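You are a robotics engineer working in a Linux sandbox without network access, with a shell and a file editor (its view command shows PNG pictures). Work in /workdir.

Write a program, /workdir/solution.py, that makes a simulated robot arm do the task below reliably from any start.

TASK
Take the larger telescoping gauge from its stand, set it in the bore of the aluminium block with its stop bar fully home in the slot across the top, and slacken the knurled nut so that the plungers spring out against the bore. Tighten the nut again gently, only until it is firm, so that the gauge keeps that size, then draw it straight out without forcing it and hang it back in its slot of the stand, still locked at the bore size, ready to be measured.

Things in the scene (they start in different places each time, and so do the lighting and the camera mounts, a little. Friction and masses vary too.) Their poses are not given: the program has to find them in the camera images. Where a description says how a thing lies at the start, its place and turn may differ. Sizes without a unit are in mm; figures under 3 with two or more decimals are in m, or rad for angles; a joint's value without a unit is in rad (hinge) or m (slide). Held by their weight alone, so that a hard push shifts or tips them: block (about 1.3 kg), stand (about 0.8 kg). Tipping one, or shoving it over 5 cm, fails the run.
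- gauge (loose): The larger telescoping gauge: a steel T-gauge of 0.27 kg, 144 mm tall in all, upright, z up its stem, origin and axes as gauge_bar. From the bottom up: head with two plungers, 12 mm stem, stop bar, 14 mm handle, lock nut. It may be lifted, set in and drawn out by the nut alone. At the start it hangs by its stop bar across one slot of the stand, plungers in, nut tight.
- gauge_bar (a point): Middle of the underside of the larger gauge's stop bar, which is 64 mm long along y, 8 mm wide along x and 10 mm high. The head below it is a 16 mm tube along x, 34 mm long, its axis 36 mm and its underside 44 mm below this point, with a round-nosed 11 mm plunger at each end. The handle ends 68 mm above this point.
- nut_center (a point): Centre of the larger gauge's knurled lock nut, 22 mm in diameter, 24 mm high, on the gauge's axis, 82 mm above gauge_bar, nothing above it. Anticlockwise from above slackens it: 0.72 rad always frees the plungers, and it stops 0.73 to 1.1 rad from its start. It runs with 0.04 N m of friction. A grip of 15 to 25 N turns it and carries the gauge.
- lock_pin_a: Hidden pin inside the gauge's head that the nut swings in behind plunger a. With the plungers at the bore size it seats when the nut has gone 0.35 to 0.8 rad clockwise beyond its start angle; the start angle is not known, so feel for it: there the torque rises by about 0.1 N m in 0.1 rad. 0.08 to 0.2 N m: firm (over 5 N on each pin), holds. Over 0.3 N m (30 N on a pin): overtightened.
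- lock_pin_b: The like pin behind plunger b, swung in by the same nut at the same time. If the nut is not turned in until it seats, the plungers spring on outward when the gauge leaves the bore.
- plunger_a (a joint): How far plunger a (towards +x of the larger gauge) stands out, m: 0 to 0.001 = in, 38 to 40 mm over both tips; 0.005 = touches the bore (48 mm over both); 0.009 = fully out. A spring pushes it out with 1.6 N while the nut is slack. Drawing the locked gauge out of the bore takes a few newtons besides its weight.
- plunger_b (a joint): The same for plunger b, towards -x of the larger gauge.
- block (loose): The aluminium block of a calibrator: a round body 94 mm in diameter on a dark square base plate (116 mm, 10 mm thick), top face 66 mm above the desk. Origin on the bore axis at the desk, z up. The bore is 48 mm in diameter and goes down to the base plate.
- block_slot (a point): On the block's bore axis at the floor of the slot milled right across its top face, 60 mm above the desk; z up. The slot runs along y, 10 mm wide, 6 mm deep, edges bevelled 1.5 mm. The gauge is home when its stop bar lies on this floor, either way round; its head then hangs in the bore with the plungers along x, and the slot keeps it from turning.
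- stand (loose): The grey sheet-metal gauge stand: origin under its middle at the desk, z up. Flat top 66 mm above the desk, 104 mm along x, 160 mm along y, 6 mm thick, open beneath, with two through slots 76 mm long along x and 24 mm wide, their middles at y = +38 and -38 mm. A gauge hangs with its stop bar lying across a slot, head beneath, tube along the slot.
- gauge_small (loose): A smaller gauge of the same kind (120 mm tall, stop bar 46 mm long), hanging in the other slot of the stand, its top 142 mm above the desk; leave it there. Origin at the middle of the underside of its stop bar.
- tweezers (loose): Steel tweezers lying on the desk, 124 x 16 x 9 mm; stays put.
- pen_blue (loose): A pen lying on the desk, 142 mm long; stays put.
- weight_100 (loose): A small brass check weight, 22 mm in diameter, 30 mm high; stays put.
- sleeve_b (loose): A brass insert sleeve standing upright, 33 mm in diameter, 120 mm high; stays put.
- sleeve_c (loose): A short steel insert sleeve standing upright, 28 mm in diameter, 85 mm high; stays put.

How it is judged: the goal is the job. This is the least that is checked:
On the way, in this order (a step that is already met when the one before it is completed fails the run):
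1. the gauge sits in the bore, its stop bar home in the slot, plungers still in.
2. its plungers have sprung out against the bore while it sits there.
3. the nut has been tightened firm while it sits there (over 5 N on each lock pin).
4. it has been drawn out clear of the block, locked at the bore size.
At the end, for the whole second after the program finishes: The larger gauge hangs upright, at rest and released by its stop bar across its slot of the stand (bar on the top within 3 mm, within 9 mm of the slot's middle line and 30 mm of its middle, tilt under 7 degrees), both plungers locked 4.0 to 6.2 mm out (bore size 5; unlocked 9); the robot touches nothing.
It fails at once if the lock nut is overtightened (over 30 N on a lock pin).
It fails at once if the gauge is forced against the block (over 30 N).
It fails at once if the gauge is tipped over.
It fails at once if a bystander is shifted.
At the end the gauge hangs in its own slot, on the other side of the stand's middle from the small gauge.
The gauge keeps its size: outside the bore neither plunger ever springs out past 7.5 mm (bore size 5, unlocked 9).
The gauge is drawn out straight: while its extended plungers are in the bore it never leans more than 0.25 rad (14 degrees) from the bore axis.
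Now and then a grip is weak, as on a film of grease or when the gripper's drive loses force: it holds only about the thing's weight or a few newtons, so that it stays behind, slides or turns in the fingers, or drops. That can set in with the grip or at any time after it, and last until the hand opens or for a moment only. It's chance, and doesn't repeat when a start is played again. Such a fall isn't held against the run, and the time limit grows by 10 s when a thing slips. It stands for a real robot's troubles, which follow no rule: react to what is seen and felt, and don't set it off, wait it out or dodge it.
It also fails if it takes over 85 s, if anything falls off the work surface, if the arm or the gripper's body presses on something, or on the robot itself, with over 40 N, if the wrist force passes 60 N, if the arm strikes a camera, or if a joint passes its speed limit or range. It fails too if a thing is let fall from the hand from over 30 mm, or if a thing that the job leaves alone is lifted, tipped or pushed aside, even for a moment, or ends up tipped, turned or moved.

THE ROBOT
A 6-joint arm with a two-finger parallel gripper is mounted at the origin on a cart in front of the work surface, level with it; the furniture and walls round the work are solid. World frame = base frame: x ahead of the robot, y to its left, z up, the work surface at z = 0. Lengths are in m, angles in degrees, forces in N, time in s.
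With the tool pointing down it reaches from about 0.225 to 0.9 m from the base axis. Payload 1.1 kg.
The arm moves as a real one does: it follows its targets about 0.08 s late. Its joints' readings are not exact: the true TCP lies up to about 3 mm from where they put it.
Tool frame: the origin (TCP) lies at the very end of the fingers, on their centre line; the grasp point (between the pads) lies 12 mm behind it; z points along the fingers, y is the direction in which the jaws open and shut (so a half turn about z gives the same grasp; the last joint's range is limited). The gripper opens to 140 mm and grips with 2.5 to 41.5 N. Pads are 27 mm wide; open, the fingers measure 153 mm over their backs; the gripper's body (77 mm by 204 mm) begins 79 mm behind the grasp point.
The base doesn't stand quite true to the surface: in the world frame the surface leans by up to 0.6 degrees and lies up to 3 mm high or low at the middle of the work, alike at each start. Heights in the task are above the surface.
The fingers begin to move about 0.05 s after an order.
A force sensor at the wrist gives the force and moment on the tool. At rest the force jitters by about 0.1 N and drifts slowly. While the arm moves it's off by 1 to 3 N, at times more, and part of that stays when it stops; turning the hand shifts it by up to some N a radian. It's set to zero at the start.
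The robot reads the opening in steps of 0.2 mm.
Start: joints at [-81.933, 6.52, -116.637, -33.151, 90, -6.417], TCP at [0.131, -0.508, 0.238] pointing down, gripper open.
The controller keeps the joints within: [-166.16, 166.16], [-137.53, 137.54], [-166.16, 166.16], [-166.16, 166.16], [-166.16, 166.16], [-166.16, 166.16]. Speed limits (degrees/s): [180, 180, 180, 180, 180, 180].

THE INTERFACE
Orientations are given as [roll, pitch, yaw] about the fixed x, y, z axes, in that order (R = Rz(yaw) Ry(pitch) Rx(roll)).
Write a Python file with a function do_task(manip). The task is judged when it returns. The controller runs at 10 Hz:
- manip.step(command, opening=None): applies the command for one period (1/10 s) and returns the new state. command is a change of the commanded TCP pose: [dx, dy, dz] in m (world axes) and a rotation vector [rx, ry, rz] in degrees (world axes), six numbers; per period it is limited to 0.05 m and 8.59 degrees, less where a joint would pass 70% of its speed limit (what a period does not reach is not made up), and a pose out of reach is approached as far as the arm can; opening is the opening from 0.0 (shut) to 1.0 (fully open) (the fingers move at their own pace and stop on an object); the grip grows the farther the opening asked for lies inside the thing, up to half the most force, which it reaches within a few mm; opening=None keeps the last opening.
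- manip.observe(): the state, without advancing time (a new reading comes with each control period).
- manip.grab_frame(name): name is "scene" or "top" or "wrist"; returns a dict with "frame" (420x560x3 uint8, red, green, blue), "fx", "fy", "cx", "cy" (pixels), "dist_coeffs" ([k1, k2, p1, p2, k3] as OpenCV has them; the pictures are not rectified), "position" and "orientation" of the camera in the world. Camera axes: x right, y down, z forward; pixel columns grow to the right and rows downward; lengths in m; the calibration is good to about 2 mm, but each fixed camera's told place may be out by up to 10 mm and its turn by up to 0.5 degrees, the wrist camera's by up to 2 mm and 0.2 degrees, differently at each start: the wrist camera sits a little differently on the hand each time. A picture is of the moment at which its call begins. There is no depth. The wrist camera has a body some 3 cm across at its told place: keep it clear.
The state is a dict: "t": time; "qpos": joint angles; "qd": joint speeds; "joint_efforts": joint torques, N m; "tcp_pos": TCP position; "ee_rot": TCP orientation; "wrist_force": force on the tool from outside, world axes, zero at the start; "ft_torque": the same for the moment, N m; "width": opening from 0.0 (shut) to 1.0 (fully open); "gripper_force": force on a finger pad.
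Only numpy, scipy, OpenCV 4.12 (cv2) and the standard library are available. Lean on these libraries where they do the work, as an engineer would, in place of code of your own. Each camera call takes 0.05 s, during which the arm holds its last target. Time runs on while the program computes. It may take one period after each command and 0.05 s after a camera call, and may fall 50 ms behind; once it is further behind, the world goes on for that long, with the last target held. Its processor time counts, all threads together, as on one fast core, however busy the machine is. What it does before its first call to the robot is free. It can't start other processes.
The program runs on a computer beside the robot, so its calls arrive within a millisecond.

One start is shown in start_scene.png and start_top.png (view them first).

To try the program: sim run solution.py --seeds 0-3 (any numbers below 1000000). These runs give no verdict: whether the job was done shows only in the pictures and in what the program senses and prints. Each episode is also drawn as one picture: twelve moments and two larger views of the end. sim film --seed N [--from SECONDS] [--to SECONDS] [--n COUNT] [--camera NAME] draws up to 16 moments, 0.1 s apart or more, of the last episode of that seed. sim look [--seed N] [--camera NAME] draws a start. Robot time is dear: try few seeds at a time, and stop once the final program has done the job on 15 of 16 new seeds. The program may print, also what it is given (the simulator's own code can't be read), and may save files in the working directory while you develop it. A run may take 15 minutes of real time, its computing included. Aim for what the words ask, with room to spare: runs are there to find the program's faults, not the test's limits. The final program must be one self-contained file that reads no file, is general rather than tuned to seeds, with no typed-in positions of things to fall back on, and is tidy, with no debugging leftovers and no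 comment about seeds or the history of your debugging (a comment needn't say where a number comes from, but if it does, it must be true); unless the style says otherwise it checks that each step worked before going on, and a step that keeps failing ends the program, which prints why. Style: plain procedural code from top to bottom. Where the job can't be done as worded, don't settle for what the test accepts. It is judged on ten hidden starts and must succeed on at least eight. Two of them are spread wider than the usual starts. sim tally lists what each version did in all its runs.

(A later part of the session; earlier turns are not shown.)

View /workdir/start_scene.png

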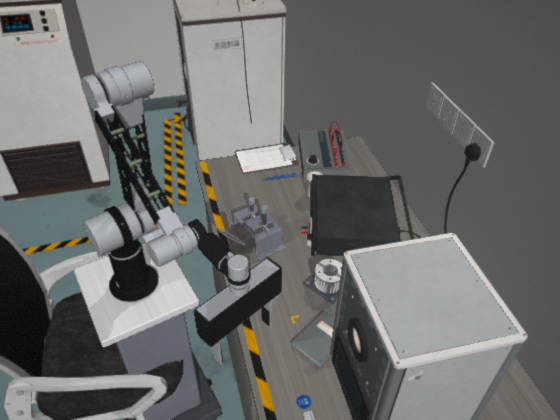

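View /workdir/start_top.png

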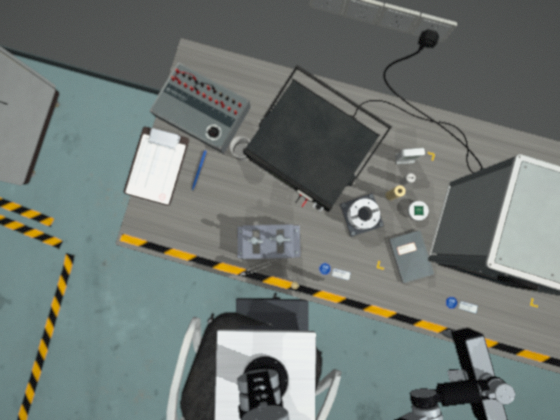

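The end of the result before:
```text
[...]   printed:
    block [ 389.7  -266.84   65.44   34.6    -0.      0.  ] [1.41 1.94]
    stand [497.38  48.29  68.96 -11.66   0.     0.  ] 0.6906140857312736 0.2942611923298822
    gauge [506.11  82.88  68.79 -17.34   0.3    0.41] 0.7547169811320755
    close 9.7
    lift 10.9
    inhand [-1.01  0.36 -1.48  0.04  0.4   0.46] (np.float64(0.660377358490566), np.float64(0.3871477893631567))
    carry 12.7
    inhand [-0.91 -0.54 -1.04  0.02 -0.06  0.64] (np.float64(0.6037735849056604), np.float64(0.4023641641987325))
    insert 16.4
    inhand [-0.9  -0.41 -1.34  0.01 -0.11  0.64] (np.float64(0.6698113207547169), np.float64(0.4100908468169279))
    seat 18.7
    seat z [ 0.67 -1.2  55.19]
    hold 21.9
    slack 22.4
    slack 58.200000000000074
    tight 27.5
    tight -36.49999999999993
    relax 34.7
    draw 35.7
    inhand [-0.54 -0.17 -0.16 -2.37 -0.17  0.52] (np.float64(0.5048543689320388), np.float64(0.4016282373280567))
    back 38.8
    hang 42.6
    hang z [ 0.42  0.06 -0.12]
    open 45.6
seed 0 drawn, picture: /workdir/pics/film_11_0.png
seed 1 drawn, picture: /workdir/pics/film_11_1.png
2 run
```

```bash
cd /workdir; cat > pl.py <<'E'
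import pickle,sys,glob,numpy as np,cv2
try:
    import matplotlib; matplotlib.use('Agg'); import matplotlib.pyplot as plt
except Exception as e: print(e)
E
python3 pl.py; python3 -c "
import pickle,glob,numpy as np,cv2
o=[]
np.set_printoptions(precision=2,suppress=True,linewidth=170)
for p in sorted(glob.glob('d/p3*')):
    d=pickle.load(open(p,'rb'))
    ims=[f['frame'][110:400,130:430] for t,f,s in d['V'][3:]]
    while len(ims)<12: ims.append(ims[0]*0)
    o+= [np.hstack(ims[:6]),np.hstack(ims[6:12])]
cv2.imwrite('m.png',np.vstack(o)[...,::-1])
mk={i:n for n,i in d['marks']}
for i,s in enumerate(d['log']):
    if i>=d['marks'][0][1]-3: print(mk.get(i,''),round(s['t'],1),np.round(s['tcp_pos']*1e3,1),round(s['cp'][2]*1e3,1),round(s['ee_rot'][2],1),s['wrist_force'],round(s['ft_torque'][2],3),round(s['joint_efforts'][5],2),round(s['width']*140,1),round(s['gripper_force'],1))
"
```

View /workdir/m.png

View /workdir/pics/film_11_0.png

```text
No module named 'matplotlib'
 10.3 [516.2  60.6 129.9] 129.1 -11.6 [-1.07 -0.55  0.23] 0.015 0.13 55.9 0.0
 10.4 [516.2  60.9 129.9] 128.8 -11.6 [-0.87 -0.6   0.08] 0.014 0.14 55.9 0.0
 10.5 [516.3  61.3 129.9] 128.8 -11.6 [-0.76 -0.43  0.24] -0.013 0.12 55.9 0.0
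close 10.6 [516.2  61.5 129.7] 128.8 -11.5 [-0.85 -0.43  0.18] 0.012 0.13 51.3 0.0
 10.7 [516.2  61.5 129.6] 128.8 -11.5 [-0.89 -0.5   0.11] 0.013 0.14 32.3 0.0
 10.8 [516.2  61.5 129.6] 128.8 -11.5 [-0.98 -0.97  0.47] 0.013 0.16 21.4 20.7
 10.9 [516.2  61.5 129.6] 128.8 -11.5 [-0.99 -0.77  0.43] 0.013 0.13 21.4 20.7
 11.0 [516.2  61.5 129.6] 128.8 -11.5 [-1.02 -0.71  0.56] 0.002 0.12 21.4 20.7
 11.1 [516.2  61.5 129.6] 128.8 -11.5 [-0.94 -0.79  0.48] 0.011 0.15 21.4 20.7
 11.2 [516.2  61.5 129.6] 128.8 -11.5 [-0.9  -0.78  0.55] 0.011 0.13 21.4 20.7
 11.3 [516.2  61.5 129.6] 128.8 -11.5 [-1.19 -0.82  1.09] 0.018 0.13 21.4 20.7
 11.4 [516.2  61.5 129.6] 128.8 -11.5 [-0.99 -0.85  1.18] -0.005 0.13 21.4 20.7
 11.5 [516.2  61.5 129.6] 128.8 -11.5 [-1.06 -0.87  1.18] 0.009 0.13 21.4 20.7
 11.6 [516.2  61.5 129.6] 128.8 -11.5 [-1.11 -0.82  1.26] 0.012 0.12 21.4 20.7
 11.7 [516.2  61.5 129.6] 128.8 -11.5 [-1.08 -0.82  1.2 ] -0.003 0.1 21.4 20.7
lift 11.9 [516.2  61.5 129.6] 129.8 -11.5 [-1.07 -0.88  1.13] 0.009 0.09 21.4 20.7
 12.0 [515.1  61.5 129.7] 132.6 -11.5 [-0.33 -0.8  -3.22] -0.004 0.11 21.4 20.8
 12.1 [514.3  61.6 132.4] 137.0 -11.5 [-0.95 -0.   -3.5 ] 0.007 0.11 21.4 20.8
 12.2 [515.2  61.6 138.3] 142.6 -11.5 [-0.4  -0.38 -3.35] 0.001 0.1 21.4 20.8
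 12.3 [515.8  61.6 145.1] 149.2 -11.5 [-1.16  0.66 -3.17] 0.013 0.12 21.4 20.8
 12.4 [516.   61.6 152.2] 156.3 -11.5 [-1.12 -0.01 -3.62] 0.022 0.12 21.4 20.8
 12.5 [516.   61.6 159.6] 163.8 -11.5 [-1.76  0.39 -2.38] 0.004 0.11 21.4 20.8
 12.6 [516.1  61.6 167.2] 171.2 -11.5 [-0.83  0.72 -2.96] 0.011 0.12 21.4 20.8
 12.7 [516.2  61.6 174.5] 178.3 -11.5 [-1.25 -0.65 -3.1 ] 0.005 0.1 21.4 20.8
 12.8 [516.2  61.6 181.5] 184.9 -11.5 [-0.95 -0.01 -3.3 ] -0.002 0.09 21.4 20.8
 12.9 [516.2  61.6 187.7] 190.5 -11.5 [-1.24 -0.09 -2.64] 0.002 0.1 21.4 20.8
 13.0 [516.2  61.6 192.9] 194.9 -11.5 [-0.39 -0.75 -2.17] 0.001 0.1 21.4 20.8
 13.1 [516.2  61.6 196.8] 197.7 -11.5 [-0.31 -0.13 -2.63] -0.006 0.12 21.4 20.8
 13.2 [516.2  61.6 199. ] 198.8 -11.5 [-0.87 -0.21 -2.36] 0.006 0.1 21.4 20.8
 13.3 [516.1  61.6 199.5] 198.8 -11.5 [-0.94 -0.2  -2.96] 0.005 0.1 21.4 20.8
 13.4 [516.1  61.6 199.5] 198.8 -11.5 [-0.89 -0.3  -2.89] -0.0 0.11 21.4 20.8
 13.5 [516.1  61.6 199.5] 198.8 -11.5 [-1.   -0.36 -2.82] 0.02 0.1 21.4 20.8
carry 13.6 [515.   61.6 201.4] 209.7 -11.5 [-1.81 -0.19 -5.16] -0.011 0.1 21.4 20.8
 13.7 [514.4  61.6 215.1] 233.8 -11.5 [-2.63  0.23 -4.85] 0.019 0.12 21.4 20.8
 13.8 [515.7  61.6 240.7] 257.8 -11.5 [-2.71 -1.04 -3.02] 0.012 0.09 21.4 20.8
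 13.9 [517.3  61.6 264. ] 268.8 -11.5 [-1.5  -1.46 -0.52] 0.007 0.12 21.4 20.8
 14.0 [517.4  61.1 272.5] 268.8 -11.5 [-1.23 -0.04 -1.06] 0.016 -0.12 21.4 20.8
 14.1 [516.   56.3 270.5] 268.8 -11.5 [-0.92  0.79 -2.4 ] 0.017 -0.15 21.4 20.8
 14.2 [514.3  45.4 268.5] 268.8 -11.7 [-0.3   0.79 -3.39] 0.012 -0.15 21.4 20.8
 14.3 [512.5  29.4 268.5] 268.8 -11.9 [-0.9   0.8  -2.86] -0.002 -0.14 21.4 20.8
 14.4 [510.4   9.4 268.7] 268.8 -12.2 [-1.45  0.32 -3.36] 0.012 -0.13 21.4 20.8
 14.5 [507.9 -13.8 268.7] 268.8 -12.6 [-0.11  0.79 -1.85] 0.004 -0.14 21.4 20.8
 14.6 [505.1 -39.7 268.8] 268.8 -13.0 [-1.21 -0.65 -2.78] 0.002 -0.13 21.4 20.8
 14.7 [502.  -67.5 268.8] 268.8 -13.4 [-0.88 -1.62 -2.16] -0.004 -0.15 21.4 20.8
 14.8 [498.2 -96.4 268.6] 268.8 -13.8 [-2.98  0.64 -2.39] 0.002 -0.15 21.4 20.8
 14.9 [ 495.  -126.   268.7] 268.8 -14.2 [-0.94 -1.85 -3.79] 0.001 -0.15 21.4 20.8
 15.0 [ 492.1 -155.4  268.8] 268.8 -14.7 [-1.71 -1.24 -3.89] 0.012 -0.13 21.4 20.8
 15.1 [ 489.2 -183.8  268.9] 268.8 -15.1 [-1.55  0.29 -2.67] -0.002 -0.17 21.4 20.8
 15.2 [ 486.3 -210.5  268.8] 268.8 -15.5 [-0.41  0.64 -2.93] 0.007 -0.15 21.4 20.8
 15.3 [ 483.6 -234.8  268.7] 268.8 -15.8 [-2.37 -0.07 -4.1 ] 0.012 -0.13 21.4 20.8
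 15.4 [ 481.4 -255.9  268.6] 268.8 -16.2 [ 0.27 -0.11 -2.25] 0.015 -0.14 21.4 20.8
 15.5 [ 479.6 -273.2  268.6] 268.8 -16.4 [-1.5  -0.67 -2.85] 0.014 -0.14 21.4 20.8
 15.6 [ 478.7 -285.7  268.9] 268.8 -16.6 [ 0.67 -0.55 -2.37] 0.001 -0.13 21.4 20.8
 15.7 [ 478.3 -292.8  269.1] 268.8 -16.6 [-0.09 -0.6  -2.35] -0.001 -0.13 21.4 20.8
 15.8 [ 478.8 -295.   267.6] 259.9 -16.6 [-0.68  0.01 -1.33] 0.008 -0.13 21.4 20.8
 15.9 [ 480.  -295.8  256.9] 238.7 -16.6 [ 0.46 -0.26 -2.13] 0.015 -0.12 21.4 20.8
 16.0 [ 479.6 -295.5  233.9] 213.5 -16.6 [-0.66 -1.45 -2.  ] 0.002 -0.14 21.4 20.8
 16.1 [ 478.6 -294.7  208. ] 192.3 -16.6 [-0.02 -0.35 -3.81] -0.009 -0.1 21.4 20.8
 16.2 [ 477.6 -293.9  188.6] 183.4 -16.6 [-0.36 -0.5  -4.87] -0.007 -0.1 21.4 20.8
 16.3 [ 477.6 -293.9  182.1] 183.4 -16.6 [-0.79 -0.18 -3.83] 0.008 -0.11 21.4 20.8
 16.4 [ 478.2 -294.5  183.3] 183.4 -16.6 [-1.32 -0.73 -2.44] 0.0 -0.09 21.4 20.8
 16.5 [ 478.4 -294.6  184.1] 183.4 -16.6 [-0.93  0.11 -2.49] 0.011 -0.07 21.4 20.8
 16.6 [ 478.5 -294.7  184.4] 182.9 -16.6 [-0.8  -0.11 -2.94] 0.017 0.04 21.4 20.8
 16.7 [ 478.7 -294.8  184.5] 182.9 -16.6 [-0.84  0.03 -2.85] -0.015 0.14 21.4 20.8
 16.8 [ 479.  -294.7  184.6] 182.2 -16.6 [-0.72 -0.06 -2.37] 0.001 0.15 21.4 20.8
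 16.9 [ 478.9 -294.1  184.1] 182.2 -16.6 [-0.53 -0.26 -2.9 ] 0.01 0.14 21.4 20.8
 17.0 [ 478.7 -293.8  183.7] 181.6 -16.6 [-0.93 -0.31 -2.36] 0.003 0.12 21.4 20.8
 17.1 [ 478.3 -293.5  183. ] 181.6 -16.6 [-0.9  -0.08 -2.14] 0.024 0.13 21.4 20.8
insert 17.3 [ 478.3 -293.4  182.4] 180.8 -16.6 [-0.73 -0.28 -2.5 ] -0.005 0.17 21.4 20.8
 17.4 [ 478.4 -293.5  181.2] 178.5 -16.6 [-0.87 -0.46 -2.9 ] 0.003 0.14 21.4 20.8
 17.5 [ 478.3 -293.4  178.3] 174.9 -16.6 [-0.23  0.2  -3.11] 0.005 0.14 21.4 20.8
 17.6 [ 478.2 -293.4  174.2] 170.4 -16.6 [-1.25  0.47 -3.31] 0.003 0.11 21.4 20.8
 17.7 [ 478.2 -293.3  169.3] 165.1 -16.6 [-1.64  0.59 -2.69] 0.002 0.11 21.4 20.8
 17.8 [ 478.2 -293.3  163.8] 159.5 -16.6 [-1.24  0.09 -2.89] 0.012 0.13 21.4 20.8
 17.9 [ 478.1 -293.3  158.1] 153.8 -16.6 [-0.44  0.33 -2.93] 0.009 0.15 21.4 20.8
 18.0 [ 478.1 -293.3  152.4] 148.1 -16.6 [-1.3   0.54 -2.05] 0.002 0.13 21.4 20.8
 18.1 [ 478.1 -293.3  146.9] 142.9 -16.6 [-0.84  0.53 -2.42] -0.008 0.16 21.4 20.8
 18.2 [ 478.1 -293.3  141.9] 138.4 -16.6 [-1.08 -0.66 -3.28] 0.011 0.12 21.4 20.8
 18.3 [ 478.1 -293.3  137.7] 134.8 -16.6 [-0.95 -0.42 -2.6 ] 0.0 0.13 21.4 20.8
 18.4 [ 478.1 -293.3  134.6] 132.5 -16.6 [-0.51 -0.05 -2.08] 0.012 0.11 21.4 20.8
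 18.5 [ 478.1 -293.3  132.7] 131.6 -16.6 [-0.78 -0.31 -2.92] -0.007 0.13 21.4 20.8
 18.6 [ 478.1 -293.3  132.3] 131.6 -16.6 [-0.96 -0.2  -2.4 ] 0.013 0.16 21.4 20.8
 18.7 [ 478.2 -293.4  132.4] 131.6 -16.6 [-0.76 -0.29 -2.43] 0.014 0.12 21.4 20.8
 18.8 [ 478.2 -293.4  132.4] 131.6 -16.6 [-0.89 -0.29 -2.49] 0.008 0.14 21.4 20.8
 18.9 [ 478.2 -293.4  132.4] 132.4 -16.6 [-0.88 -0.27 -2.51] 0.009 0.08 21.4 20.8
 19.0 [ 478.1 -293.3  132.3] 132.4 -16.6 [-0.95 -0.34 -2.75] 0.015 0.01 21.4 20.8
 19.1 [ 478.  -293.2  132.3] 133.2 -16.6 [-1.17 -0.38 -2.97] 0.001 -0.05 21.4 20.8
 19.2 [ 478.6 -293.7  133.3] 133.2 -16.6 [-0.97 -0.15 -2.24] 0.019 -0.15 21.4 20.8
 19.3 [ 478.8 -293.8  133.7] 133.2 -16.6 [-1.02 -0.15 -2.63] -0.005 -0.11 21.4 20.8
 19.4 [ 478.7 -293.8  133.8] 133.2 -16.6 [-1.   -0.16 -2.79] 0.018 -0.14 21.4 20.8
seat 19.5 [ 478.7 -293.8  133.8] 133.2 -16.5 [-0.82 -0.26 -2.7 ] 0.006 -0.15 21.4 20.8
 19.6 [ 478.8 -293.9  133.9] 133.2 -16.5 [-0.8   0.01 -2.72] 0.008 -0.14 21.4 20.8
 19.7 [ 478.8 -294.   134. ] 133.2 -16.6 [-1.   -0.09 -2.62] 0.009 -0.11 21.4 20.8
 19.8 [ 478.7 -294.2  134. ] 132.7 -16.6 [-0.99 -0.15 -2.7 ] -0.008 -0.14 21.4 20.8
 19.9 [ 478.6 -294.3  134. ] 132.2 -16.6 [-0.9  -0.14 -2.61] -0.006 -0.12 21.4 20.8
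 20.0 [ 478.9 -294.5  133.9] 131.7 -16.6 [-0.94 -0.18 -2.57] 0.018 -0.15 21.4 20.8
 20.1 [ 479.1 -294.7  133.3] 131.2 -16.6 [-0.83 -0.28 -2.57] 0.006 -0.11 21.4 20.8
 20.2 [ 479.  -294.7  132.5] 130.7 -16.6 [-1.14 -0.07 -2.65] 0.014 -0.14 21.4 20.8
 20.3 [ 478.8 -294.5  131.7] 130.2 -16.6 [-0.69 -0.1  -2.8 ] 0.009 -0.15 21.4 20.8
 20.4 [ 478.7 -294.4  131. ] 129.7 -16.6 [-0.83 -0.18 -2.64] -0.001 -0.14 21.4 20.8
 20.5 [ 478.7 -294.4  130.4] 129.2 -16.6 [-0.88 -0.44 -2.53] 0.014 -0.13 21.4 20.8
 20.6 [ 478.6 -294.3  129.9] 128.7 -16.6 [-0.65 -0.29 -2.82] 0.015 -0.14 21.4 20.8
 20.7 [ 478.6 -294.3  129.3] 128.2 -16.6 [-0.93 -0.18 -2.99] -0.003 -0.14 21.4 20.8
 20.8 [ 478.6 -294.3  128.8] 127.7 -16.6 [-1.   -0.32 -2.56] 0.009 -0.12 21.4 20.8
 20.9 [ 478.6 -294.3  128.3] 127.2 -16.6 [-1.02 -0.33 -2.81] 0.011 -0.14 21.4 20.8
 21.0 [ 478.6 -294.3  127.8] 126.7 -16.6 [-0.95 -0.1  -2.57] 0.012 -0.11 21.4 20.8
 21.1 [ 478.6 -294.3  127.3] 126.2 -16.6 [-0.69 -0.09 -2.44] 0.013 -0.14 21.4 20.8
 21.2 [ 478.6 -294.3  126.8] 125.7 -16.6 [-0.42 -0.37 -2.5 ] 0.004 -0.12 21.4 20.8
 21.3 [ 478.6 -294.3  126.3] 125.2 -16.6 [-0.77 -0.24 -2.58] -0.002 -0.12 21.4 20.8
 21.4 [ 478.6 -294.3  125.8] 124.7 -16.6 [-0.73  0.06 -2.41] 0.007 -0.14 21.4 20.8
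 21.5 [ 478.6 -294.3  125.4] 124.2 -16.6 [-0.98  0.07 -2.53] 0.008 -0.1 21.4 20.8
 21.6 [ 478.6 -294.3  124.8] 123.7 -16.6 [-0.66 -0.06 -2.56] 0.022 -0.13 21.4 20.8
 21.7 [ 478.6 -294.3  124.3] 123.2 -16.6 [-0.67 -0.12 -2.38] -0.001 -0.14 21.4 20.8
 21.8 [ 478.6 -294.3  123.8] 122.7 -16.6 [-0.3  -0.11 -2.64] 0.015 -0.15 21.4 20.8
 21.9 [ 478.6 -294.3  123.3] 122.2 -16.6 [-0.59  0.06 -2.19] 0.003 -0.13 21.4 20.8
 22.0 [ 478.6 -294.3  122.8] 121.7 -16.6 [-0.78 -0.01 -2.48] 0.017 -0.11 21.4 20.8
 22.1 [ 478.6 -294.3  122.3] 121.2 -16.6 [-0.76 -0.34 -2.41] 0.004 -0.12 21.4 20.8
 22.2 [ 478.6 -294.3  121.8] 120.7 -16.6 [-0.69 -0.16 -2.49] 0.009 -0.12 21.4 20.8
 22.3 [ 478.6 -294.3  121.3] 120.2 -16.6 [-0.84 -0.11 -1.77] 0.01 -0.15 21.4 20.8
 22.4 [ 478.9 -294.5  121.2] 119.7 -16.6 [-0.89 -0.06 -0.29] 0.019 -0.13 21.4 20.8
 22.5 [ 479.3 -294.7  121.2] 119.2 -16.6 [-1.07  0.69  1.8 ] 0.015 -0.12 21.4 20.8
 22.6 [ 479.6 -294.8  121.2] 118.7 -16.6 [-1.33  1.15  4.39] 0.002 -0.12 21.4 20.7
hold 22.7 [ 479.8 -294.9  121.1] 118.7 -16.6 [-1.1   1.87  6.17] 0.02 -0.1 21.4 20.7
 22.8 [ 479.8 -294.9  121.1] 118.7 -16.6 [-1.02  2.16  5.94] 0.021 -0.16 21.4 20.7
 22.9 [ 479.8 -294.9  121.1] 118.7 -16.6 [-0.96  2.03  6.13] 0.009 -0.13 21.4 20.7
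 23.0 [ 479.8 -294.9  121.1] 118.7 -16.6 [-1.01  2.03  6.1 ] 0.01 -0.13 21.4 20.7
 23.1 [ 479.8 -294.9  121.1] 118.7 -16.6 [-1.1   1.96  6.16] 0.025 -0.12 21.4 20.7
slack 23.3 [ 479.8 -295.   121.1] 118.7 -15.8 [-1.54  0.55  5.66] -0.031 -0.2 21.4 20.7
 23.4 [ 479.8 -295.   121.1] 118.7 -13.9 [-1.17  0.81  5.72] -0.027 -0.18 21.4 20.7
 23.5 [ 479.8 -295.   121.1] 118.7 -11.9 [-1.38  0.38  5.7 ] -0.033 -0.19 21.4 20.7
 23.6 [ 479.8 -295.   121.1] 118.7 -9.9 [-0.66  1.15  5.8 ] -0.044 -0.21 21.4 20.8
 23.7 [ 479.8 -295.   121.1] 118.7 -7.9 [-2.8   0.71  5.69] -0.04 -0.18 21.4 20.8
 23.8 [ 479.8 -295.   121.1] 118.7 -5.9 [-1.29  1.48  6.5 ] -0.034 -0.17 21.4 20.8
 23.9 [ 479.8 -295.   121.1] 118.7 -3.9 [-1.29  0.96  6.06] -0.023 -0.16 21.4 20.7
 24.0 [ 479.8 -295.   121.1] 118.7 -1.9 [-1.29 -0.42  5.68] -0.019 -0.19 21.4 20.8
 24.1 [ 479.8 -295.   121.1] 118.7 0.1 [-2.01  1.23  4.88] -0.03 -0.18 21.4 20.8
 24.2 [ 479.8 -295.   121.1] 118.7 2.1 [-1.1   0.47  5.78] -0.039 -0.17 21.4 20.8
 24.3 [ 479.8 -295.   121.1] 118.7 4.1 [-1.09  0.47  6.25] -0.026 -0.18 21.4 20.8
 24.4 [ 479.8 -295.   121.1] 118.7 6.1 [-1.73  0.98  5.89] -0.029 -0.2 21.4 20.8
 24.5 [ 479.8 -295.   121.1] 118.7 8.1 [-2.07  0.34  6.14] -0.033 -0.18 21.4 20.8
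 24.6 [ 479.8 -294.9  121.1] 118.7 10.1 [-1.45  0.68  6.24] -0.031 -0.17 21.4 20.8
 24.7 [ 479.8 -294.9  121.1] 118.7 12.1 [-2.06  1.04  6.46] -0.026 -0.18 21.4 20.8
 24.8 [ 479.9 -294.9  121.1] 118.7 14.1 [-2.45  0.53  6.22] -0.018 -0.17 21.4 20.8
 24.9 [ 479.9 -294.9  121.1] 118.7 16.1 [-2.06  1.28  6.49] -0.015 -0.18 21.4 20.8
 25.0 [ 479.9 -294.9  121.1] 118.7 18.1 [-2.23  0.74  6.22] -0.025 -0.18 21.4 20.8
 25.1 [ 479.9 -294.9  121.1] 118.7 20.1 [-1.55  0.89  6.29] -0.034 -0.17 21.4 20.8
 25.2 [ 479.9 -294.8  121.1] 118.7 22.1 [-2.39  0.63  6.63] -0.032 -0.19 21.4 20.8
 25.3 [ 479.9 -294.8  121.1] 118.7 23.5 [-2.24  0.75  6.88] -0.027 -0.13 21.4 20.8
 25.4 [ 479.9 -294.8  121.1] 118.7 24.3 [-2.49  1.1   6.75] -0.023 -0.17 21.4 20.8
 25.5 [ 479.9 -294.8  121.1] 118.7 25.1 [-1.98  1.22  6.43] -0.026 -0.18 21.4 20.8
 25.6 [ 479.9 -294.8  121.1] 118.7 25.8 [-2.    0.9   6.61] -0.024 -0.18 21.4 20.8
 25.7 [ 479.9 -294.8  121.1] 118.7 26.5 [-2.58  1.25  6.83] -0.019 -0.16 21.4 20.8
 25.8 [ 479.9 -294.8  121.1] 118.7 27.2 [-2.46  1.5   7.08] -0.019 -0.16 21.4 20.8
 25.9 [ 479.9 -294.8  121.1] 118.7 27.9 [-2.45  1.16  6.88] -0.017 -0.17 21.4 20.8
 26.0 [ 479.9 -294.8  121.1] 118.7 28.6 [-2.82  1.31  6.99] -0.023 -0.18 21.4 20.8
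 26.1 [ 479.9 -294.8  121.1] 118.7 29.3 [-2.53  1.05  7.27] -0.018 -0.2 21.4 20.8
 26.2 [ 479.9 -294.8  121.1] 118.7 30.0 [-2.39  1.32  6.63] -0.027 -0.19 21.4 20.8
 26.3 [ 479.9 -294.8  121.1] 118.7 30.7 [-2.82  1.2   6.94] -0.018 -0.17 21.4 20.8
 26.4 [ 479.9 -294.8  121.1] 118.7 31.4 [-2.3   0.66  7.04] -0.025 -0.16 21.4 20.8
 26.5 [ 479.9 -294.8  121.1] 118.7 32.1 [-2.59  1.07  6.97] -0.03 -0.17 21.4 20.8
 26.6 [ 479.9 -294.8  121.1] 118.7 32.8 [-2.54  1.15  6.94] -0.013 -0.19 21.4 20.8
 26.7 [ 479.9 -294.8  121.1] 118.7 33.5 [-2.77  1.79  7.06] -0.025 -0.16 21.4 20.8
 26.8 [ 479.9 -294.8  121.1] 118.7 34.2 [-2.92  1.16  7.07] -0.037 -0.18 21.4 20.8
 26.9 [ 479.9 -294.8  121.1] 118.7 34.9 [-3.    1.32  7.33] -0.026 -0.18 21.4 20.8
 27.0 [ 479.9 -294.8  121.1] 118.7 35.6 [-2.98  1.18  7.55] -0.019 -0.17 21.4 20.8
 27.1 [ 479.9 -294.8  121.1] 118.7 36.3 [-2.23  1.35  7.4 ] -0.026 -0.19 21.4 20.8
 27.2 [ 479.9 -294.8  121.1] 118.7 37.0 [-2.81  1.26  7.7 ] -0.025 -0.17 21.4 20.8
 27.3 [ 479.9 -294.7  121.1] 118.7 37.6 [-2.36  1.39  7.43] -0.101 -0.25 21.4 20.8
 27.4 [ 479.9 -294.8  121.1] 118.7 38.0 [-2.68  1.21  7.52] -0.131 -0.28 21.4 20.8
 27.5 [ 479.9 -294.8  121.1] 118.7 38.1 [-2.78  1.24  7.65] -0.152 -0.3 21.4 20.8
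 27.6 [ 479.9 -294.8  121.1] 118.7 38.1 [-2.65  1.17  7.64] -0.163 -0.29 21.4 20.8
 27.7 [ 479.9 -294.8  121.1] 118.7 38.1 [-2.68  1.2   7.62] -0.145 -0.29 21.4 20.8
tight 27.8 [ 479.9 -294.8  121.1] 118.7 37.2 [-2.61  0.76  7.64] 0.071 0.2 21.4 20.8
 27.9 [ 479.9 -294.8  121.1] 118.7 34.9 [-2.36 -0.27  7.07] 0.056 0.17 21.4 20.8
 28.0 [ 479.9 -294.8  121.1] 118.7 32.4 [-2.1   0.51  7.51] 0.057 0.18 21.4 20.8
 28.1 [ 479.9 -294.8  121.1] 118.7 29.9 [-2.2   0.63  7.22] 0.074 0.2 21.4 20.8
 28.2 [ 479.9 -294.8  121.1] 118.7 27.4 [-2.72  0.32  6.98] 0.052 0.19 21.4 20.8
 28.3 [ 479.9 -294.8  121.1] 118.7 24.9 [-2.33  0.32  6.93] 0.058 0.16 21.4 20.8
 28.4 [ 479.9 -294.9  121.1] 118.7 22.4 [-2.86 -0.57  7.21] 0.054 0.18 21.4 20.8
 28.5 [ 479.9 -294.9  121.1] 118.7 19.9 [-2.21 -0.84  6.25] 0.046 0.19 21.4 20.8
 28.6 [ 479.8 -294.9  121.1] 118.7 17.4 [-1.63 -0.51  5.91] 0.052 0.18 21.4 20.8
 28.7 [ 479.8 -294.9  121.1] 118.7 14.9 [-1.96 -0.15  6.53] 0.061 0.2 21.4 20.8
 28.8 [ 479.8 -294.9  121.1] 118.7 12.4 [-1.86 -1.54  5.74] 0.052 0.19 21.4 20.8
< truncated lines 185-188 >
....78  5.42] 0.043 0.19 21.4 20.8
 29.3 [ 479.8 -295.1  121.1] 118.7 -0.1 [-0.66 -1.06  5.67] 0.042 0.21 21.4 20.8
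 29.4 [ 479.8 -295.1  121.1] 118.7 -2.6 [-1.1  -0.93  5.78] 0.052 0.19 21.4 20.8
 29.5 [ 479.8 -295.1  121.1] 118.7 -5.1 [-1.67  0.49  4.22] 0.036 0.17 21.4 20.8
 29.6 [ 479.8 -295.1  121.1] 118.7 -7.6 [-1.72  0.04  3.49] 0.053 0.21 21.4 20.8
 29.7 [ 479.8 -295.2  121.1] 118.7 -10.1 [-1.35 -0.5   3.93] 0.05 0.19 21.4 20.8
 29.8 [ 479.7 -295.2  121.1] 118.7 -12.6 [-0.7   0.35  4.52] 0.044 0.18 21.4 20.7
 29.9 [ 479.7 -295.2  121.1] 118.7 -15.1 [-0.3  -0.02  3.71] 0.052 0.18 21.4 20.7
 30.0 [ 479.8 -295.3  121.1] 118.7 -17.6 [-1.39 -0.67  4.76] 0.049 0.19 21.4 20.7
 30.1 [ 479.7 -295.3  121.1] 118.7 -20.1 [-1.35 -0.7   5.42] 0.043 0.18 21.4 20.7
 30.2 [ 479.7 -295.3  121.1] 118.7 -22.6 [-0.5  -0.47  4.18] 0.045 0.18 21.4 20.7
 30.3 [ 479.7 -295.4  121.1] 118.7 -25.1 [-0.76 -0.67  4.53] 0.045 0.19 21.4 20.7
 30.4 [ 479.7 -295.4  121.1] 118.7 -27.6 [-0.54 -0.89  3.93] 0.045 0.2 21.4 20.7
 30.5 [ 479.7 -295.4  121.1] 118.7 -29.4 [-0.74 -0.78  4.83] 0.047 0.15 21.4 20.7
 30.6 [ 479.7 -295.4  121.1] 118.7 -30.1 [-1.11 -0.99  5.83] 0.036 0.17 21.4 20.7
 30.7 [ 479.7 -295.4  121.1] 118.7 -30.8 [-1.26 -0.38  6.08] 0.047 0.15 21.4 20.7
 30.8 [ 479.7 -295.4  121.1] 118.7 -31.4 [-0.75 -0.48  6.14] 0.043 0.18 21.4 20.7
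 30.9 [ 479.7 -295.4  121.1] 118.7 -32.0 [-0.77 -0.77  6.31] 0.038 0.17 21.4 20.7
 31.0 [ 479.7 -295.4  121.1] 118.7 -32.6 [-0.74 -0.52  5.83] 0.037 0.13 21.4 20.7
 31.1 [ 479.7 -295.4  121.1] 118.7 -33.2 [-0.85 -0.7   6.11] 0.035 0.17 21.4 20.7
 31.2 [ 479.7 -295.5  121.1] 118.7 -33.8 [-0.29 -0.43  6.22] 0.035 0.19 21.4 20.7
 31.3 [ 479.7 -295.5  121.1] 118.7 -34.4 [-0.59 -0.68  6.09] 0.052 0.18 21.4 20.7
 31.4 [ 479.7 -295.5  121.1] 118.7 -35.0 [-0.82 -0.88  6.12] 0.044 0.17 21.4 20.7
 31.5 [ 479.7 -295.5  121.1] 118.7 -35.6 [-0.72 -0.59  6.14] 0.045 0.18 21.4 20.7
 31.6 [ 479.7 -295.5  121.1] 118.7 -36.2 [-0.8  -0.42  6.32] 0.037 0.16 21.4 20.7
 31.7 [ 479.7 -295.5  121.1] 118.7 -36.8 [-0.89 -0.34  6.2 ] 0.035 0.15 21.4 20.7
 31.8 [ 479.7 -295.5  121.1] 118.7 -37.4 [-0.34 -0.32  6.08] 0.042 0.17 21.4 20.7
 31.9 [ 479.7 -295.5  121.1] 118.7 -38.0 [-0.84 -0.51  5.81] 0.05 0.15 21.4 20.7
 32.0 [ 479.6 -295.5  121.1] 118.7 -38.6 [-0.79 -0.39  6.24] 0.049 0.18 21.4 20.7
 32.1 [ 479.6 -295.5  121.1] 118.7 -39.2 [-0.73 -0.31  6.25] 0.06 0.18 21.4 20.7
 32.2 [ 479.6 -295.5  121.1] 118.7 -39.8 [-0.65 -0.57  5.96] 0.049 0.14 21.4 20.7
 32.3 [ 479.6 -295.5  121.1] 118.7 -40.4 [-0.63 -0.93  5.65] 0.046 0.21 21.4 20.7
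 32.4 [ 479.6 -295.5  121.1] 118.7 -41.0 [-0.72 -0.68  6.27] 0.055 0.17 21.4 20.7
 32.5 [ 479.6 -295.5  121.1] 118.7 -41.6 [-0.62 -0.41  6.12] 0.04 0.17 21.4 20.7
 32.6 [ 479.6 -295.5  121.1] 118.7 -42.2 [-0.57 -0.71  6.12] 0.04 0.18 21.4 20.7
 32.7 [ 479.6 -295.5  121.1] 118.7 -42.8 [-0.32 -0.59  6.53] 0.035 0.19 21.4 20.7
 32.8 [ 479.6 -295.5  121.1] 118.7 -43.4 [-0.4  -0.85  6.29] 0.037 0.16 21.4 20.7
 32.9 [ 479.6 -295.6  121.1] 118.7 -44.0 [-0.86 -0.66  6.14] 0.052 0.17 21.4 20.7
 33.0 [ 479.6 -295.6  121.1] 118.7 -44.6 [-0.72 -0.47  6.1 ] 0.03 0.15 21.4 20.7
 33.1 [ 479.6 -295.6  121.1] 118.7 -45.2 [-0.6  -0.14  6.07] 0.045 0.18 21.4 20.7
 33.2 [ 479.6 -295.6  121.1] 118.7 -45.8 [-0.04 -0.29  6.  ] 0.048 0.16 21.4 20.7
 33.3 [ 479.6 -295.6  121.1] 118.7 -46.4 [-0.31 -0.56  6.17] 0.043 0.16 21.4 20.7
 33.4 [ 479.6 -295.6  121.1] 118.7 -47.0 [-0.64 -0.43  6.44] 0.061 0.16 21.4 20.7
 33.5 [ 479.6 -295.6  121.1] 118.7 -47.6 [-0.94 -0.37  6.35] 0.056 0.18 21.4 20.7
 33.6 [ 479.6 -295.6  121.1] 118.7 -48.2 [-0.54  0.22  6.33] 0.056 0.18 21.4 20.7
 33.7 [ 479.6 -295.6  121.1] 118.7 -48.8 [-1.03  0.13  6.34] 0.063 0.2 21.4 20.7
 33.8 [ 479.6 -295.6  121.1] 118.7 -49.4 [-0.27  0.    6.91] 0.071 0.18 21.4 20.7
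 33.9 [ 479.6 -295.6  121.1] 118.7 -50.0 [-0.59  0.19  6.88] 0.073 0.19 21.4 20.7
 34.0 [ 479.6 -295.6  121.1] 118.7 -50.6 [-1.03 -0.07  7.04] 0.051 0.2 21.4 20.7
 34.1 [ 479.6 -295.6  121.1] 118.7 -51.2 [-0.85  0.27  6.72] 0.071 0.2 21.4 20.7
 34.2 [ 479.6 -295.6  121.1] 118.7 -51.8 [-0.87  0.02  6.57] 0.07 0.21 21.4 20.7
 34.3 [ 479.6 -295.6  121.1] 118.7 -52.4 [-0.83  0.22  6.28] 0.089 0.21 21.4 20.8
 34.4 [ 479.6 -295.6  121.1] 118.7 -53.0 [-1.15  0.04  6.59] 0.091 0.24 21.4 20.8
 34.5 [ 479.6 -295.6  121.1] 118.7 -53.6 [-1.15  0.63  6.98] 0.107 0.23 21.4 20.7
 34.6 [ 479.5 -295.6  121.1] 118.7 -54.2 [-1.52  0.4   6.97] 0.111 0.24 21.4 20.7
 34.7 [ 479.5 -295.6  121.1] 118.7 -54.8 [-1.13  0.58  7.37] 0.13 0.26 21.4 20.7
 34.8 [ 479.5 -295.6  121.1] 118.7 -55.4 [-1.37  0.99  7.26] 0.144 0.27 21.4 20.7
 34.9 [ 479.5 -295.6  121.1] 118.7 -56.0 [-1.37  0.89  7.07] 0.148 0.29 21.4 20.8
 35.0 [ 479.5 -295.6  121.1] 118.7 -56.5 [-1.24  0.73  6.65] 0.191 0.31 21.4 20.8
 35.1 [ 479.5 -295.6  121.1] 118.7 -56.9 [-1.22  0.52  7.07] 0.19 0.28 21.4 20.8
 35.2 [ 479.5 -295.6  121.1] 118.7 -56.9 [-1.31  0.69  7.05] 0.193 0.3 21.4 20.8
 35.3 [ 479.5 -295.6  121.1] 118.7 -57.0 [-1.39  0.68  7.08] 0.188 0.32 21.4 20.8
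 35.4 [ 479.5 -295.6  121.1] 118.7 -57.0 [-1.37  0.61  7.09] 0.188 0.35 21.4 20.8
 35.5 [ 479.5 -295.6  121.1] 118.7 -57.0 [-1.37  0.68  7.1 ] 0.19 0.34 21.4 20.8
 35.6 [ 479.5 -295.6  121.1] 118.7 -57.0 [-1.28  0.64  7.16] 0.189 0.33 21.4 20.8
relax 35.8 [ 479.5 -295.6  121.1] 118.7 -56.9 [-1.04  0.82  6.81] 0.159 0.01 21.4 20.8
 35.9 [ 479.5 -295.6  121.1] 118.7 -56.5 [-1.56  0.72  6.95] 0.102 -0.04 21.4 20.8
 36.0 [ 479.5 -295.6  121.1] 118.7 -56.1 [-1.28  0.52  7.11] 0.103 -0.07 21.4 20.8
 36.1 [ 479.5 -295.6  121.1] 118.7 -55.7 [-1.28  0.9   7.28] 0.084 -0.02 21.4 20.7
 36.2 [ 479.5 -295.6  121.1] 118.7 -55.3 [-1.54  0.71  7.01] 0.072 -0.04 21.4 20.8
 36.3 [ 479.5 -295.6  121.1] 118.7 -54.9 [-1.29  0.79  7.22] 0.047 -0.1 21.4 20.7
 36.4 [ 479.5 -295.6  121.1] 118.7 -54.5 [-1.31  0.83  7.06] 0.046 -0.11 21.4 20.7
 36.5 [ 479.5 -295.6  121.1] 118.7 -54.1 [-1.    0.92  7.02] 0.04 -0.1 21.4 20.7
 36.6 [ 479.5 -295.6  121.1] 118.7 -53.7 [-1.08  1.07  6.91] 0.027 -0.11 21.4 20.7
 36.7 [ 479.5 -295.6  121.1] 118.7 -53.3 [-0.95  0.86  6.9 ] 0.016 -0.11 21.4 20.7
 36.8 [ 479.5 -295.6  121.1] 118.7 -53.1 [-1.25  1.13  7.06] 0.023 -0.11 21.4 20.7
 36.9 [ 479.5 -295.6  121.1] 118.7 -53.1 [-1.34  0.89  6.98] 0.036 -0.1 21.4 20.7
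 37.0 [ 479.5 -295.6  121.1] 118.7 -53.1 [-1.23  1.03  7.09] -0.001 -0.11 21.4 20.7
draw 37.1 [ 479.5 -295.6  121.1] 119.0 -53.1 [-1.19  0.95  7.04] 0.014 -0.13 21.4 20.7
 37.2 [ 479.5 -295.6  121.1] 119.8 -53.1 [-1.08  0.67  7.38] 0.0 -0.1 21.4 20.7
 37.3 [ 479.  -295.3  121.2] 121.1 -53.1 [-0.28 -1.31  3.65] 0.02 -0.13 21.4 20.7
 37.4 [ 478.1 -294.5  121.3] 122.9 -53.0 [ 1.34 -1.05 -0.16] 0.041 -0.06 21.4 20.8
 37.5 [ 477.2 -293.5  122. ] 125.0 -53.0 [ 1.65 -0.76 -4.33] 0.097 -0.04 21.4 20.8
 37.6 [ 477.3 -293.5  124.5] 127.6 -53.0 [ 1.52 -0.66 -3.83] 0.075 -0.02 21.4 20.8
 37.7 [ 477.5 -293.8  127.8] 130.4 -53.0 [ 0.24 -0.49 -3.28] 0.004 -0.03 21.4 20.8
 37.8 [ 477.7 -294.   131.3] 133.5 -53.0 [-0.14 -0.36 -3.35] 0.001 -0.0 21.4 20.8
 37.9 [ 477.9 -294.2  134.9] 136.9 -53.0 [ 0.02  0.23 -2.88] -0.002 -0.05 21.4 20.8
 38.0 [ 478.1 -294.4  138.5] 140.4 -53.0 [ 0.5  -0.16 -3.25] -0.001 -0.03 21.4 20.8
 38.1 [ 478.2 -294.3  142.2] 144.1 -53.0 [ 0.02  0.22 -2.71] -0.012 -0.01 21.4 20.8
 38.2 [ 478.4 -294.3  146. ] 147.9 -53.0 [-0.61 -0.2  -2.77] 0.002 -0.01 21.4 20.8
 38.3 [ 478.5 -294.2  149.9] 151.8 -53.0 [-0.24  0.46 -3.9 ] 0.016 -0.02 21.4 20.8
 38.4 [ 478.5 -294.2  153.8] 155.7 -53.0 [-0.27 -0.67 -3.01] 0.001 -0.01 21.4 20.8
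 38.5 [ 478.5 -294.3  157.7] 159.5 -53.0 [-0.26  0.01 -3.18] -0.002 -0.04 21.4 20.8
 38.6 [ 478.6 -294.3  161.6] 163.3 -53.0 [-0.3   0.29 -3.02] -0.001 -0.02 21.4 20.8
 38.7 [ 478.7 -294.4  165.5] 167.0 -53.0 [-0.24  0.37 -3.47] 0.0 -0.01 21.4 20.8
 38.8 [ 478.6 -294.3  169.1] 170.6 -53.0 [ 0.41  0.37 -2.66] 0.005 -0.03 21.4 20.8
 38.9 [ 478.6 -294.3  172.6] 173.9 -53.0 [-0.87  0.24 -2.45] -0.011 -0.01 21.4 20.8
 39.0 [ 478.6 -294.3  175.8] 177.1 -53.0 [ 0.05  0.48 -2.72] 0.004 -0.0 21.4 20.8
 39.1 [ 478.6 -294.3  178.8] 179.9 -53.0 [-0.53  0.8  -2.93] -0.002 -0.01 21.4 20.8
 39.2 [ 478.6 -294.3  181.5] 182.4 -53.0 [-0.97  0.66 -2.85] 0.01 -0.01 21.4 20.8
 39.3 [ 478.6 -294.3  183.9] 184.6 -53.0 [-0.45  0.33 -3.12] -0.006 0.0 21.4 20.8
 39.4 [ 478.6 -294.3  186. ] 186.3 -53.0 [-0.44  0.21 -2.54] 0.002 -0.02 21.4 20.8
 39.5 [ 478.6 -294.3  187.5] 187.6 -53.0 [-0.95  0.43 -2.41] -0.005 0.0 21.4 20.8
 39.6 [ 478.6 -294.3  188.7] 188.5 -53.0 [-0.37  0.31 -2.94] 0.015 -0.01 21.4 20.8
 39.7 [ 478.6 -294.3  189.3] 188.7 -53.0 [-0.24  0.22 -2.51] -0.0 0.01 21.4 20.8
 39.8 [ 478.6 -294.3  189.5] 188.7 -53.0 [-0.4   0.18 -2.6 ] 0.016 -0.02 21.4 20.8
 39.9 [ 478.6 -294.3  189.4] 188.7 -53.0 [-0.37  0.25 -2.74] -0.003 -0.0 21.4 20.8
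 40.0 [ 478.6 -294.3  189.4] 188.7 -53.0 [-0.36  0.19 -2.71] -0.008 0.01 21.4 20.8
back 40.1 [ 477.6 -293.6  191.8] 201.2 -53.0 [-0.63  0.32 -4.97] -0.009 -0.01 21.4 20.8
 40.2 [ 477.1 -293.2  207.4] 228.7 -53.0 [-1.46  0.6  -3.82] -0.001 -0.0 21.4 20.8
 40.3 [ 478.2 -294.   236.8] 256.2 -53.0 [ 0.2   1.51 -3.72] -0.004 -0.02 21.4 20.8
 40.4 [ 479.7 -295.2  263.5] 268.7 -53.0 [-0.46  0.03 -0.76] -0.001 -0.01 21.4 20.8
 40.5 [ 480.  -294.4  273.3] 268.7 -52.9 [ 0.01 -0.65 -0.28] 0.002 0.1 21.4 20.8
 40.6 [ 479.5 -288.8  270.5] 268.7 -52.8 [-0.21 -0.82 -3.21] -0.018 0.14 21.4 20.8
 40.7 [ 479.4 -277.3  267.9] 268.7 -52.4 [-0.13 -1.77 -2.57] -0.014 0.11 21.4 20.8
 40.8 [ 480.7 -261.4  268.1] 268.7 -51.8 [-1.13 -0.29 -2.37] 0.006 0.12 21.4 20.8
 40.9 [ 482.6 -241.4  269. ] 268.7 -51.1 [ 0.23 -0.45 -3.36] 0.011 0.15 21.4 20.8
 41.0 [ 484.4 -218.   269.2] 268.7 -50.3 [-0.    0.51 -2.98] 0.01 0.15 21.4 20.8
 41.1 [ 486.5 -192.   269.2] 268.7 -49.3 [-2.14  1.07 -2.2 ] -0.004 0.1 21.4 20.8
 41.2 [ 488.6 -164.   269.3] 268.7 -48.3 [-1.   -0.36 -1.93] 0.011 0.15 21.4 20.8
 41.3 [ 490.9 -134.8  269.3] 268.7 -47.2 [ 0.78  1.1  -2.69] -0.001 0.13 21.4 20.8
 41.4 [ 493.2 -105.1  269.4] 268.7 -46.2 [ 1.53 -0.46 -5.8 ] 0.007 0.14 21.4 20.8
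 41.5 [495.4 -75.7 269.4] 268.7 -45.1 [-0.68 -1.66 -2.58] -0.001 0.13 21.4 20.8
 41.6 [497.6 -47.2 269.4] 268.7 -44.1 [-0.26 -0.84 -3.16] 0.01 0.11 21.4 20.8
 41.7 [499.3 -20.3 269.4] 268.7 -43.1 [-0.06 -0.81 -3.15] -0.004 0.13 21.4 20.8
 41.8 [500.5   4.1 269.1] 268.7 -42.2 [-2.76 -1.09 -3.67] -0.009 0.14 21.4 20.8
 41.9 [502.1  25.3 269.1] 268.7 -41.4 [-0.07 -1.37 -1.91] -0.007 0.13 21.4 20.8
 42.0 [503.4  42.5 269.1] 268.7 -40.8 [-0.36  0.14 -3.28] -0.004 0.12 21.4 20.8
 42.1 [504.6  55.  269.2] 268.7 -40.3 [-0.46 -0.56 -2.74] 0.014 0.15 21.4 20.8
 42.2 [505.8  61.9 269.3] 268.7 -40.1 [ 0.54  0.89 -2.23] 0.007 0.15 21.4 20.8
 42.3 [507.3  63.5 268. ] 260.0 -40.1 [-0.12 -0.15 -1.16] -0.002 0.15 21.4 20.8
 42.4 [508.8  63.5 257.2] 239.1 -40.1 [-0.01 -0.38 -0.93] 0.015 0.13 21.4 20.8
 42.5 [508.3  63.5 234.3] 214.2 -40.1 [-0.92 -1.65 -2.51] 0.006 0.14 21.4 20.8
 42.6 [507.   63.4 208.9] 193.3 -40.1 [ 0.04 -0.39 -2.41] 0.006 0.1 21.4 20.8
 42.7 [505.7  63.4 189.8] 184.5 -40.1 [-0.2  -0.81 -3.57] 0.008 0.14 21.4 20.8
 42.8 [505.6  63.4 183.4] 184.5 -40.1 [-0.16  0.29 -4.03] 0.013 0.09 21.4 20.8
 42.9 [506.4  63.4 184.4] 184.5 -40.1 [-0.57  0.05 -2.7 ] -0.008 0.09 21.4 20.8
 43.0 [506.5  63.4 185.2] 184.5 -40.1 [-0.61  0.12 -2.53] 0.009 0.1 21.4 20.8
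 43.1 [506.7  63.4 185.4] 184.1 -40.1 [-0.76  0.35 -2.71] -0.0 0.14 21.4 20.8
 43.2 [506.9  63.4 185.6] 184.1 -40.1 [-0.61  0.06 -2.5 ] 0.003 0.13 21.4 20.8
 43.3 [507.1  63.4 185.6] 183.4 -40.1 [-0.59 -0.01 -2.47] 0.006 0.16 21.4 20.8
 43.4 [507.3  63.4 185.2] 183.4 -40.2 [-0.49 -0.02 -2.75] -0.01 0.13 21.4 20.8
 43.5 [507.3  63.4 184.9] 182.9 -40.2 [-0.56  0.12 -2.49] 0.022 0.13 21.4 20.8
 43.6 [506.8  63.4 184.3] 182.9 -40.2 [-0.56  0.11 -2.57] 0.005 0.13 21.4 20.8
hang 43.8 [506.6  63.4 183.8] 182.1 -40.2 [-0.49  0.1  -2.1 ] -0.003 0.14 21.4 20.8
 43.9 [506.6  63.5 182.5] 179.7 -40.2 [-0.17 -0.39 -2.14] -0.003 0.12 21.4 20.8
 44.0 [506.4  63.7 179.6] 176.2 -40.2 [-0.08 -0.21 -1.67] -0.001 0.12 21.4 20.8
 44.1 [506.3  63.8 175.5] 171.6 -40.2 [-0.36  0.   -2.2 ] 0.015 0.12 21.4 20.8
 44.2 [506.2  63.9 170.5] 166.4 -40.1 [-0.23  0.89 -1.77] -0.004 0.12 21.4 20.8
 44.3 [506.2  64.  165.1] 160.8 -40.1 [ 0.16  0.34 -2.92] 0.003 0.14 21.4 20.8
 44.4 [506.1  64.  159.4] 155.0 -40.1 [-1.18  0.11 -3.39] 0.014 0.13 21.4 20.8
 44.5 [506.1  64.  153.7] 149.4 -40.1 [-0.52  0.86 -2.54] 0.002 0.11 21.4 20.8
 44.6 [506.1  64.  148.2] 144.2 -40.1 [-0.32  0.18 -2.73] 0.002 0.12 21.4 20.8
 44.7 [506.1  64.  143.2] 139.7 -40.1 [ 0.09 -0.45 -2.38] 0.009 0.14 21.4 20.8
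 44.8 [506.1  64.  139. ] 136.1 -40.1 [-0.96  0.11 -3.2 ] 0.002 0.12 21.4 20.8
 44.9 [506.1  64.  135.8] 133.8 -40.1 [-0.61 -0.07 -2.83] -0.0 0.11 21.4 20.8
 45.0 [506.1  64.  134. ] 132.9 -40.1 [-0.21 -0.02 -2.85] 0.013 0.12 21.4 20.8
 45.1 [506.2  64.  133.6] 132.9 -40.1 [-0.49 -0.15 -2.45] -0.006 0.12 21.4 20.8
 45.2 [506.2  64.  133.6] 132.9 -40.1 [-0.59 -0.14 -2.47] -0.001 0.13 21.4 20.8
 45.3 [506.2  64.  133.6] 132.9 -40.1 [-0.58 -0.11 -2.6 ] 0.001 0.12 21.4 20.8
 45.4 [506.2  64.  133.6] 132.9 -40.1 [-0.52 -0.05 -2.74] 0.013 0.13 21.4 20.8
 45.5 [506.2  64.  133.6] 132.9 -40.1 [-0.63 -0.04 -2.66] -0.004 0.15 21.4 20.8
 45.6 [506.2  64.  133.6] 132.9 -40.1 [-0.58 -0.09 -2.61] 0.008 0.12 21.4 20.8
 45.7 [506.3  64.  133.7] 132.4 -40.1 [-0.61 -0.09 -2.54] 0.014 0.11 21.4 20.8
 45.8 [506.3  64.  133.4] 131.9 -40.1 [-0.52 -0.08 -2.51] 0.007 0.12 21.4 20.8
 45.9 [506.2  64.  132.7] 131.4 -40.1 [-0.74 -0.2  -2.51] -0.001 0.12 21.4 20.8
 46.0 [506.2  64.  132.1] 130.9 -40.1 [-0.42 -0.02 -2.71] -0.011 0.13 21.4 20.8
 46.1 [506.2  64.  131.5] 130.4 -40.1 [-0.58 -0.01 -2.63] -0.007 0.13 21.4 20.8
 46.2 [506.2  64.  131. ] 129.9 -40.1 [-0.48 -0.06 -2.47] 0.006 0.12 21.4 20.8
 46.3 [506.2  64.  130.5] 129.4 -40.1 [-0.34 -0.15 -2.57] 0.01 0.13 21.4 20.8
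 46.4 [506.2  64.  130. ] 128.9 -40.1 [-0.58  0.15 -2.64] -0.012 0.12 21.4 20.8
 46.5 [506.4  64.  129.7] 128.4 -40.1 [-0.62  0.35 -1.36] 0.009 0.1 21.4 20.7
 46.6 [506.8  64.  129.6] 127.9 -40.1 [-1.25 -0.03  1.2 ] -0.004 0.11 21.4 20.7
open 46.7 [506.9  64.  129.5] 127.9 -40.1 [-0.72  0.28 -0.02] -0.003 0.11 26.2 0.0
 46.8 [506.8  64.  129.2] 127.9 -40.1 [-0.83  0.15  0.15] -0.001 0.16 43.6 0.0
 46.9 [506.6  64.  129. ] 127.9 -40.1 [-0.58  0.13  0.15] 0.005 0.16 48.4 0.0
 47.0 [506.5  64.  128.9] 127.9 -40.1 [-0.52  0.19  0.1 ] 0.002 0.15 48.8 0.0
 47.1 [506.4  64.  128.9] 127.9 -40.1 [-0.66 -0.1   0.26] -0.004 0.11 49.0 0.0
 47.2 [506.4  64.  128.8] 127.9 -40.1 [-0.52  0.    0.21] 0.013 0.13 49.0 0.0
 47.3 [504.   64.  130.7] 143.5 -40.1 [-1.05  0.29 -2.11] 0.017 0.11 49.0 0.0
 47.4 [503.   64.  148.2] 172.4 -40.1 [ 0.7   0.57 -0.78] 0.004 0.11 49.0 0.0
 47.5 [505.8  64.  176.5] 187.9 -40.1 [-0.94  0.98  1.24] 0.005 0.12 49.0 0.0
 47.6 [507.3  64.  190.5] 187.9 -40.1 [-0.54 -0.64  1.64] 0.009 0.09 49.0 0.0
 47.7 [506.3  64.  189.3] 187.9 -40.1 [-0.62  0.15 -0.52] 0.004 0.14 49.0 0.0
 47.8 [505.9  64.  187.8] 187.9 -40.1 [-0.54  0.08  0.01] 0.003 0.14 49.0 0.0
```

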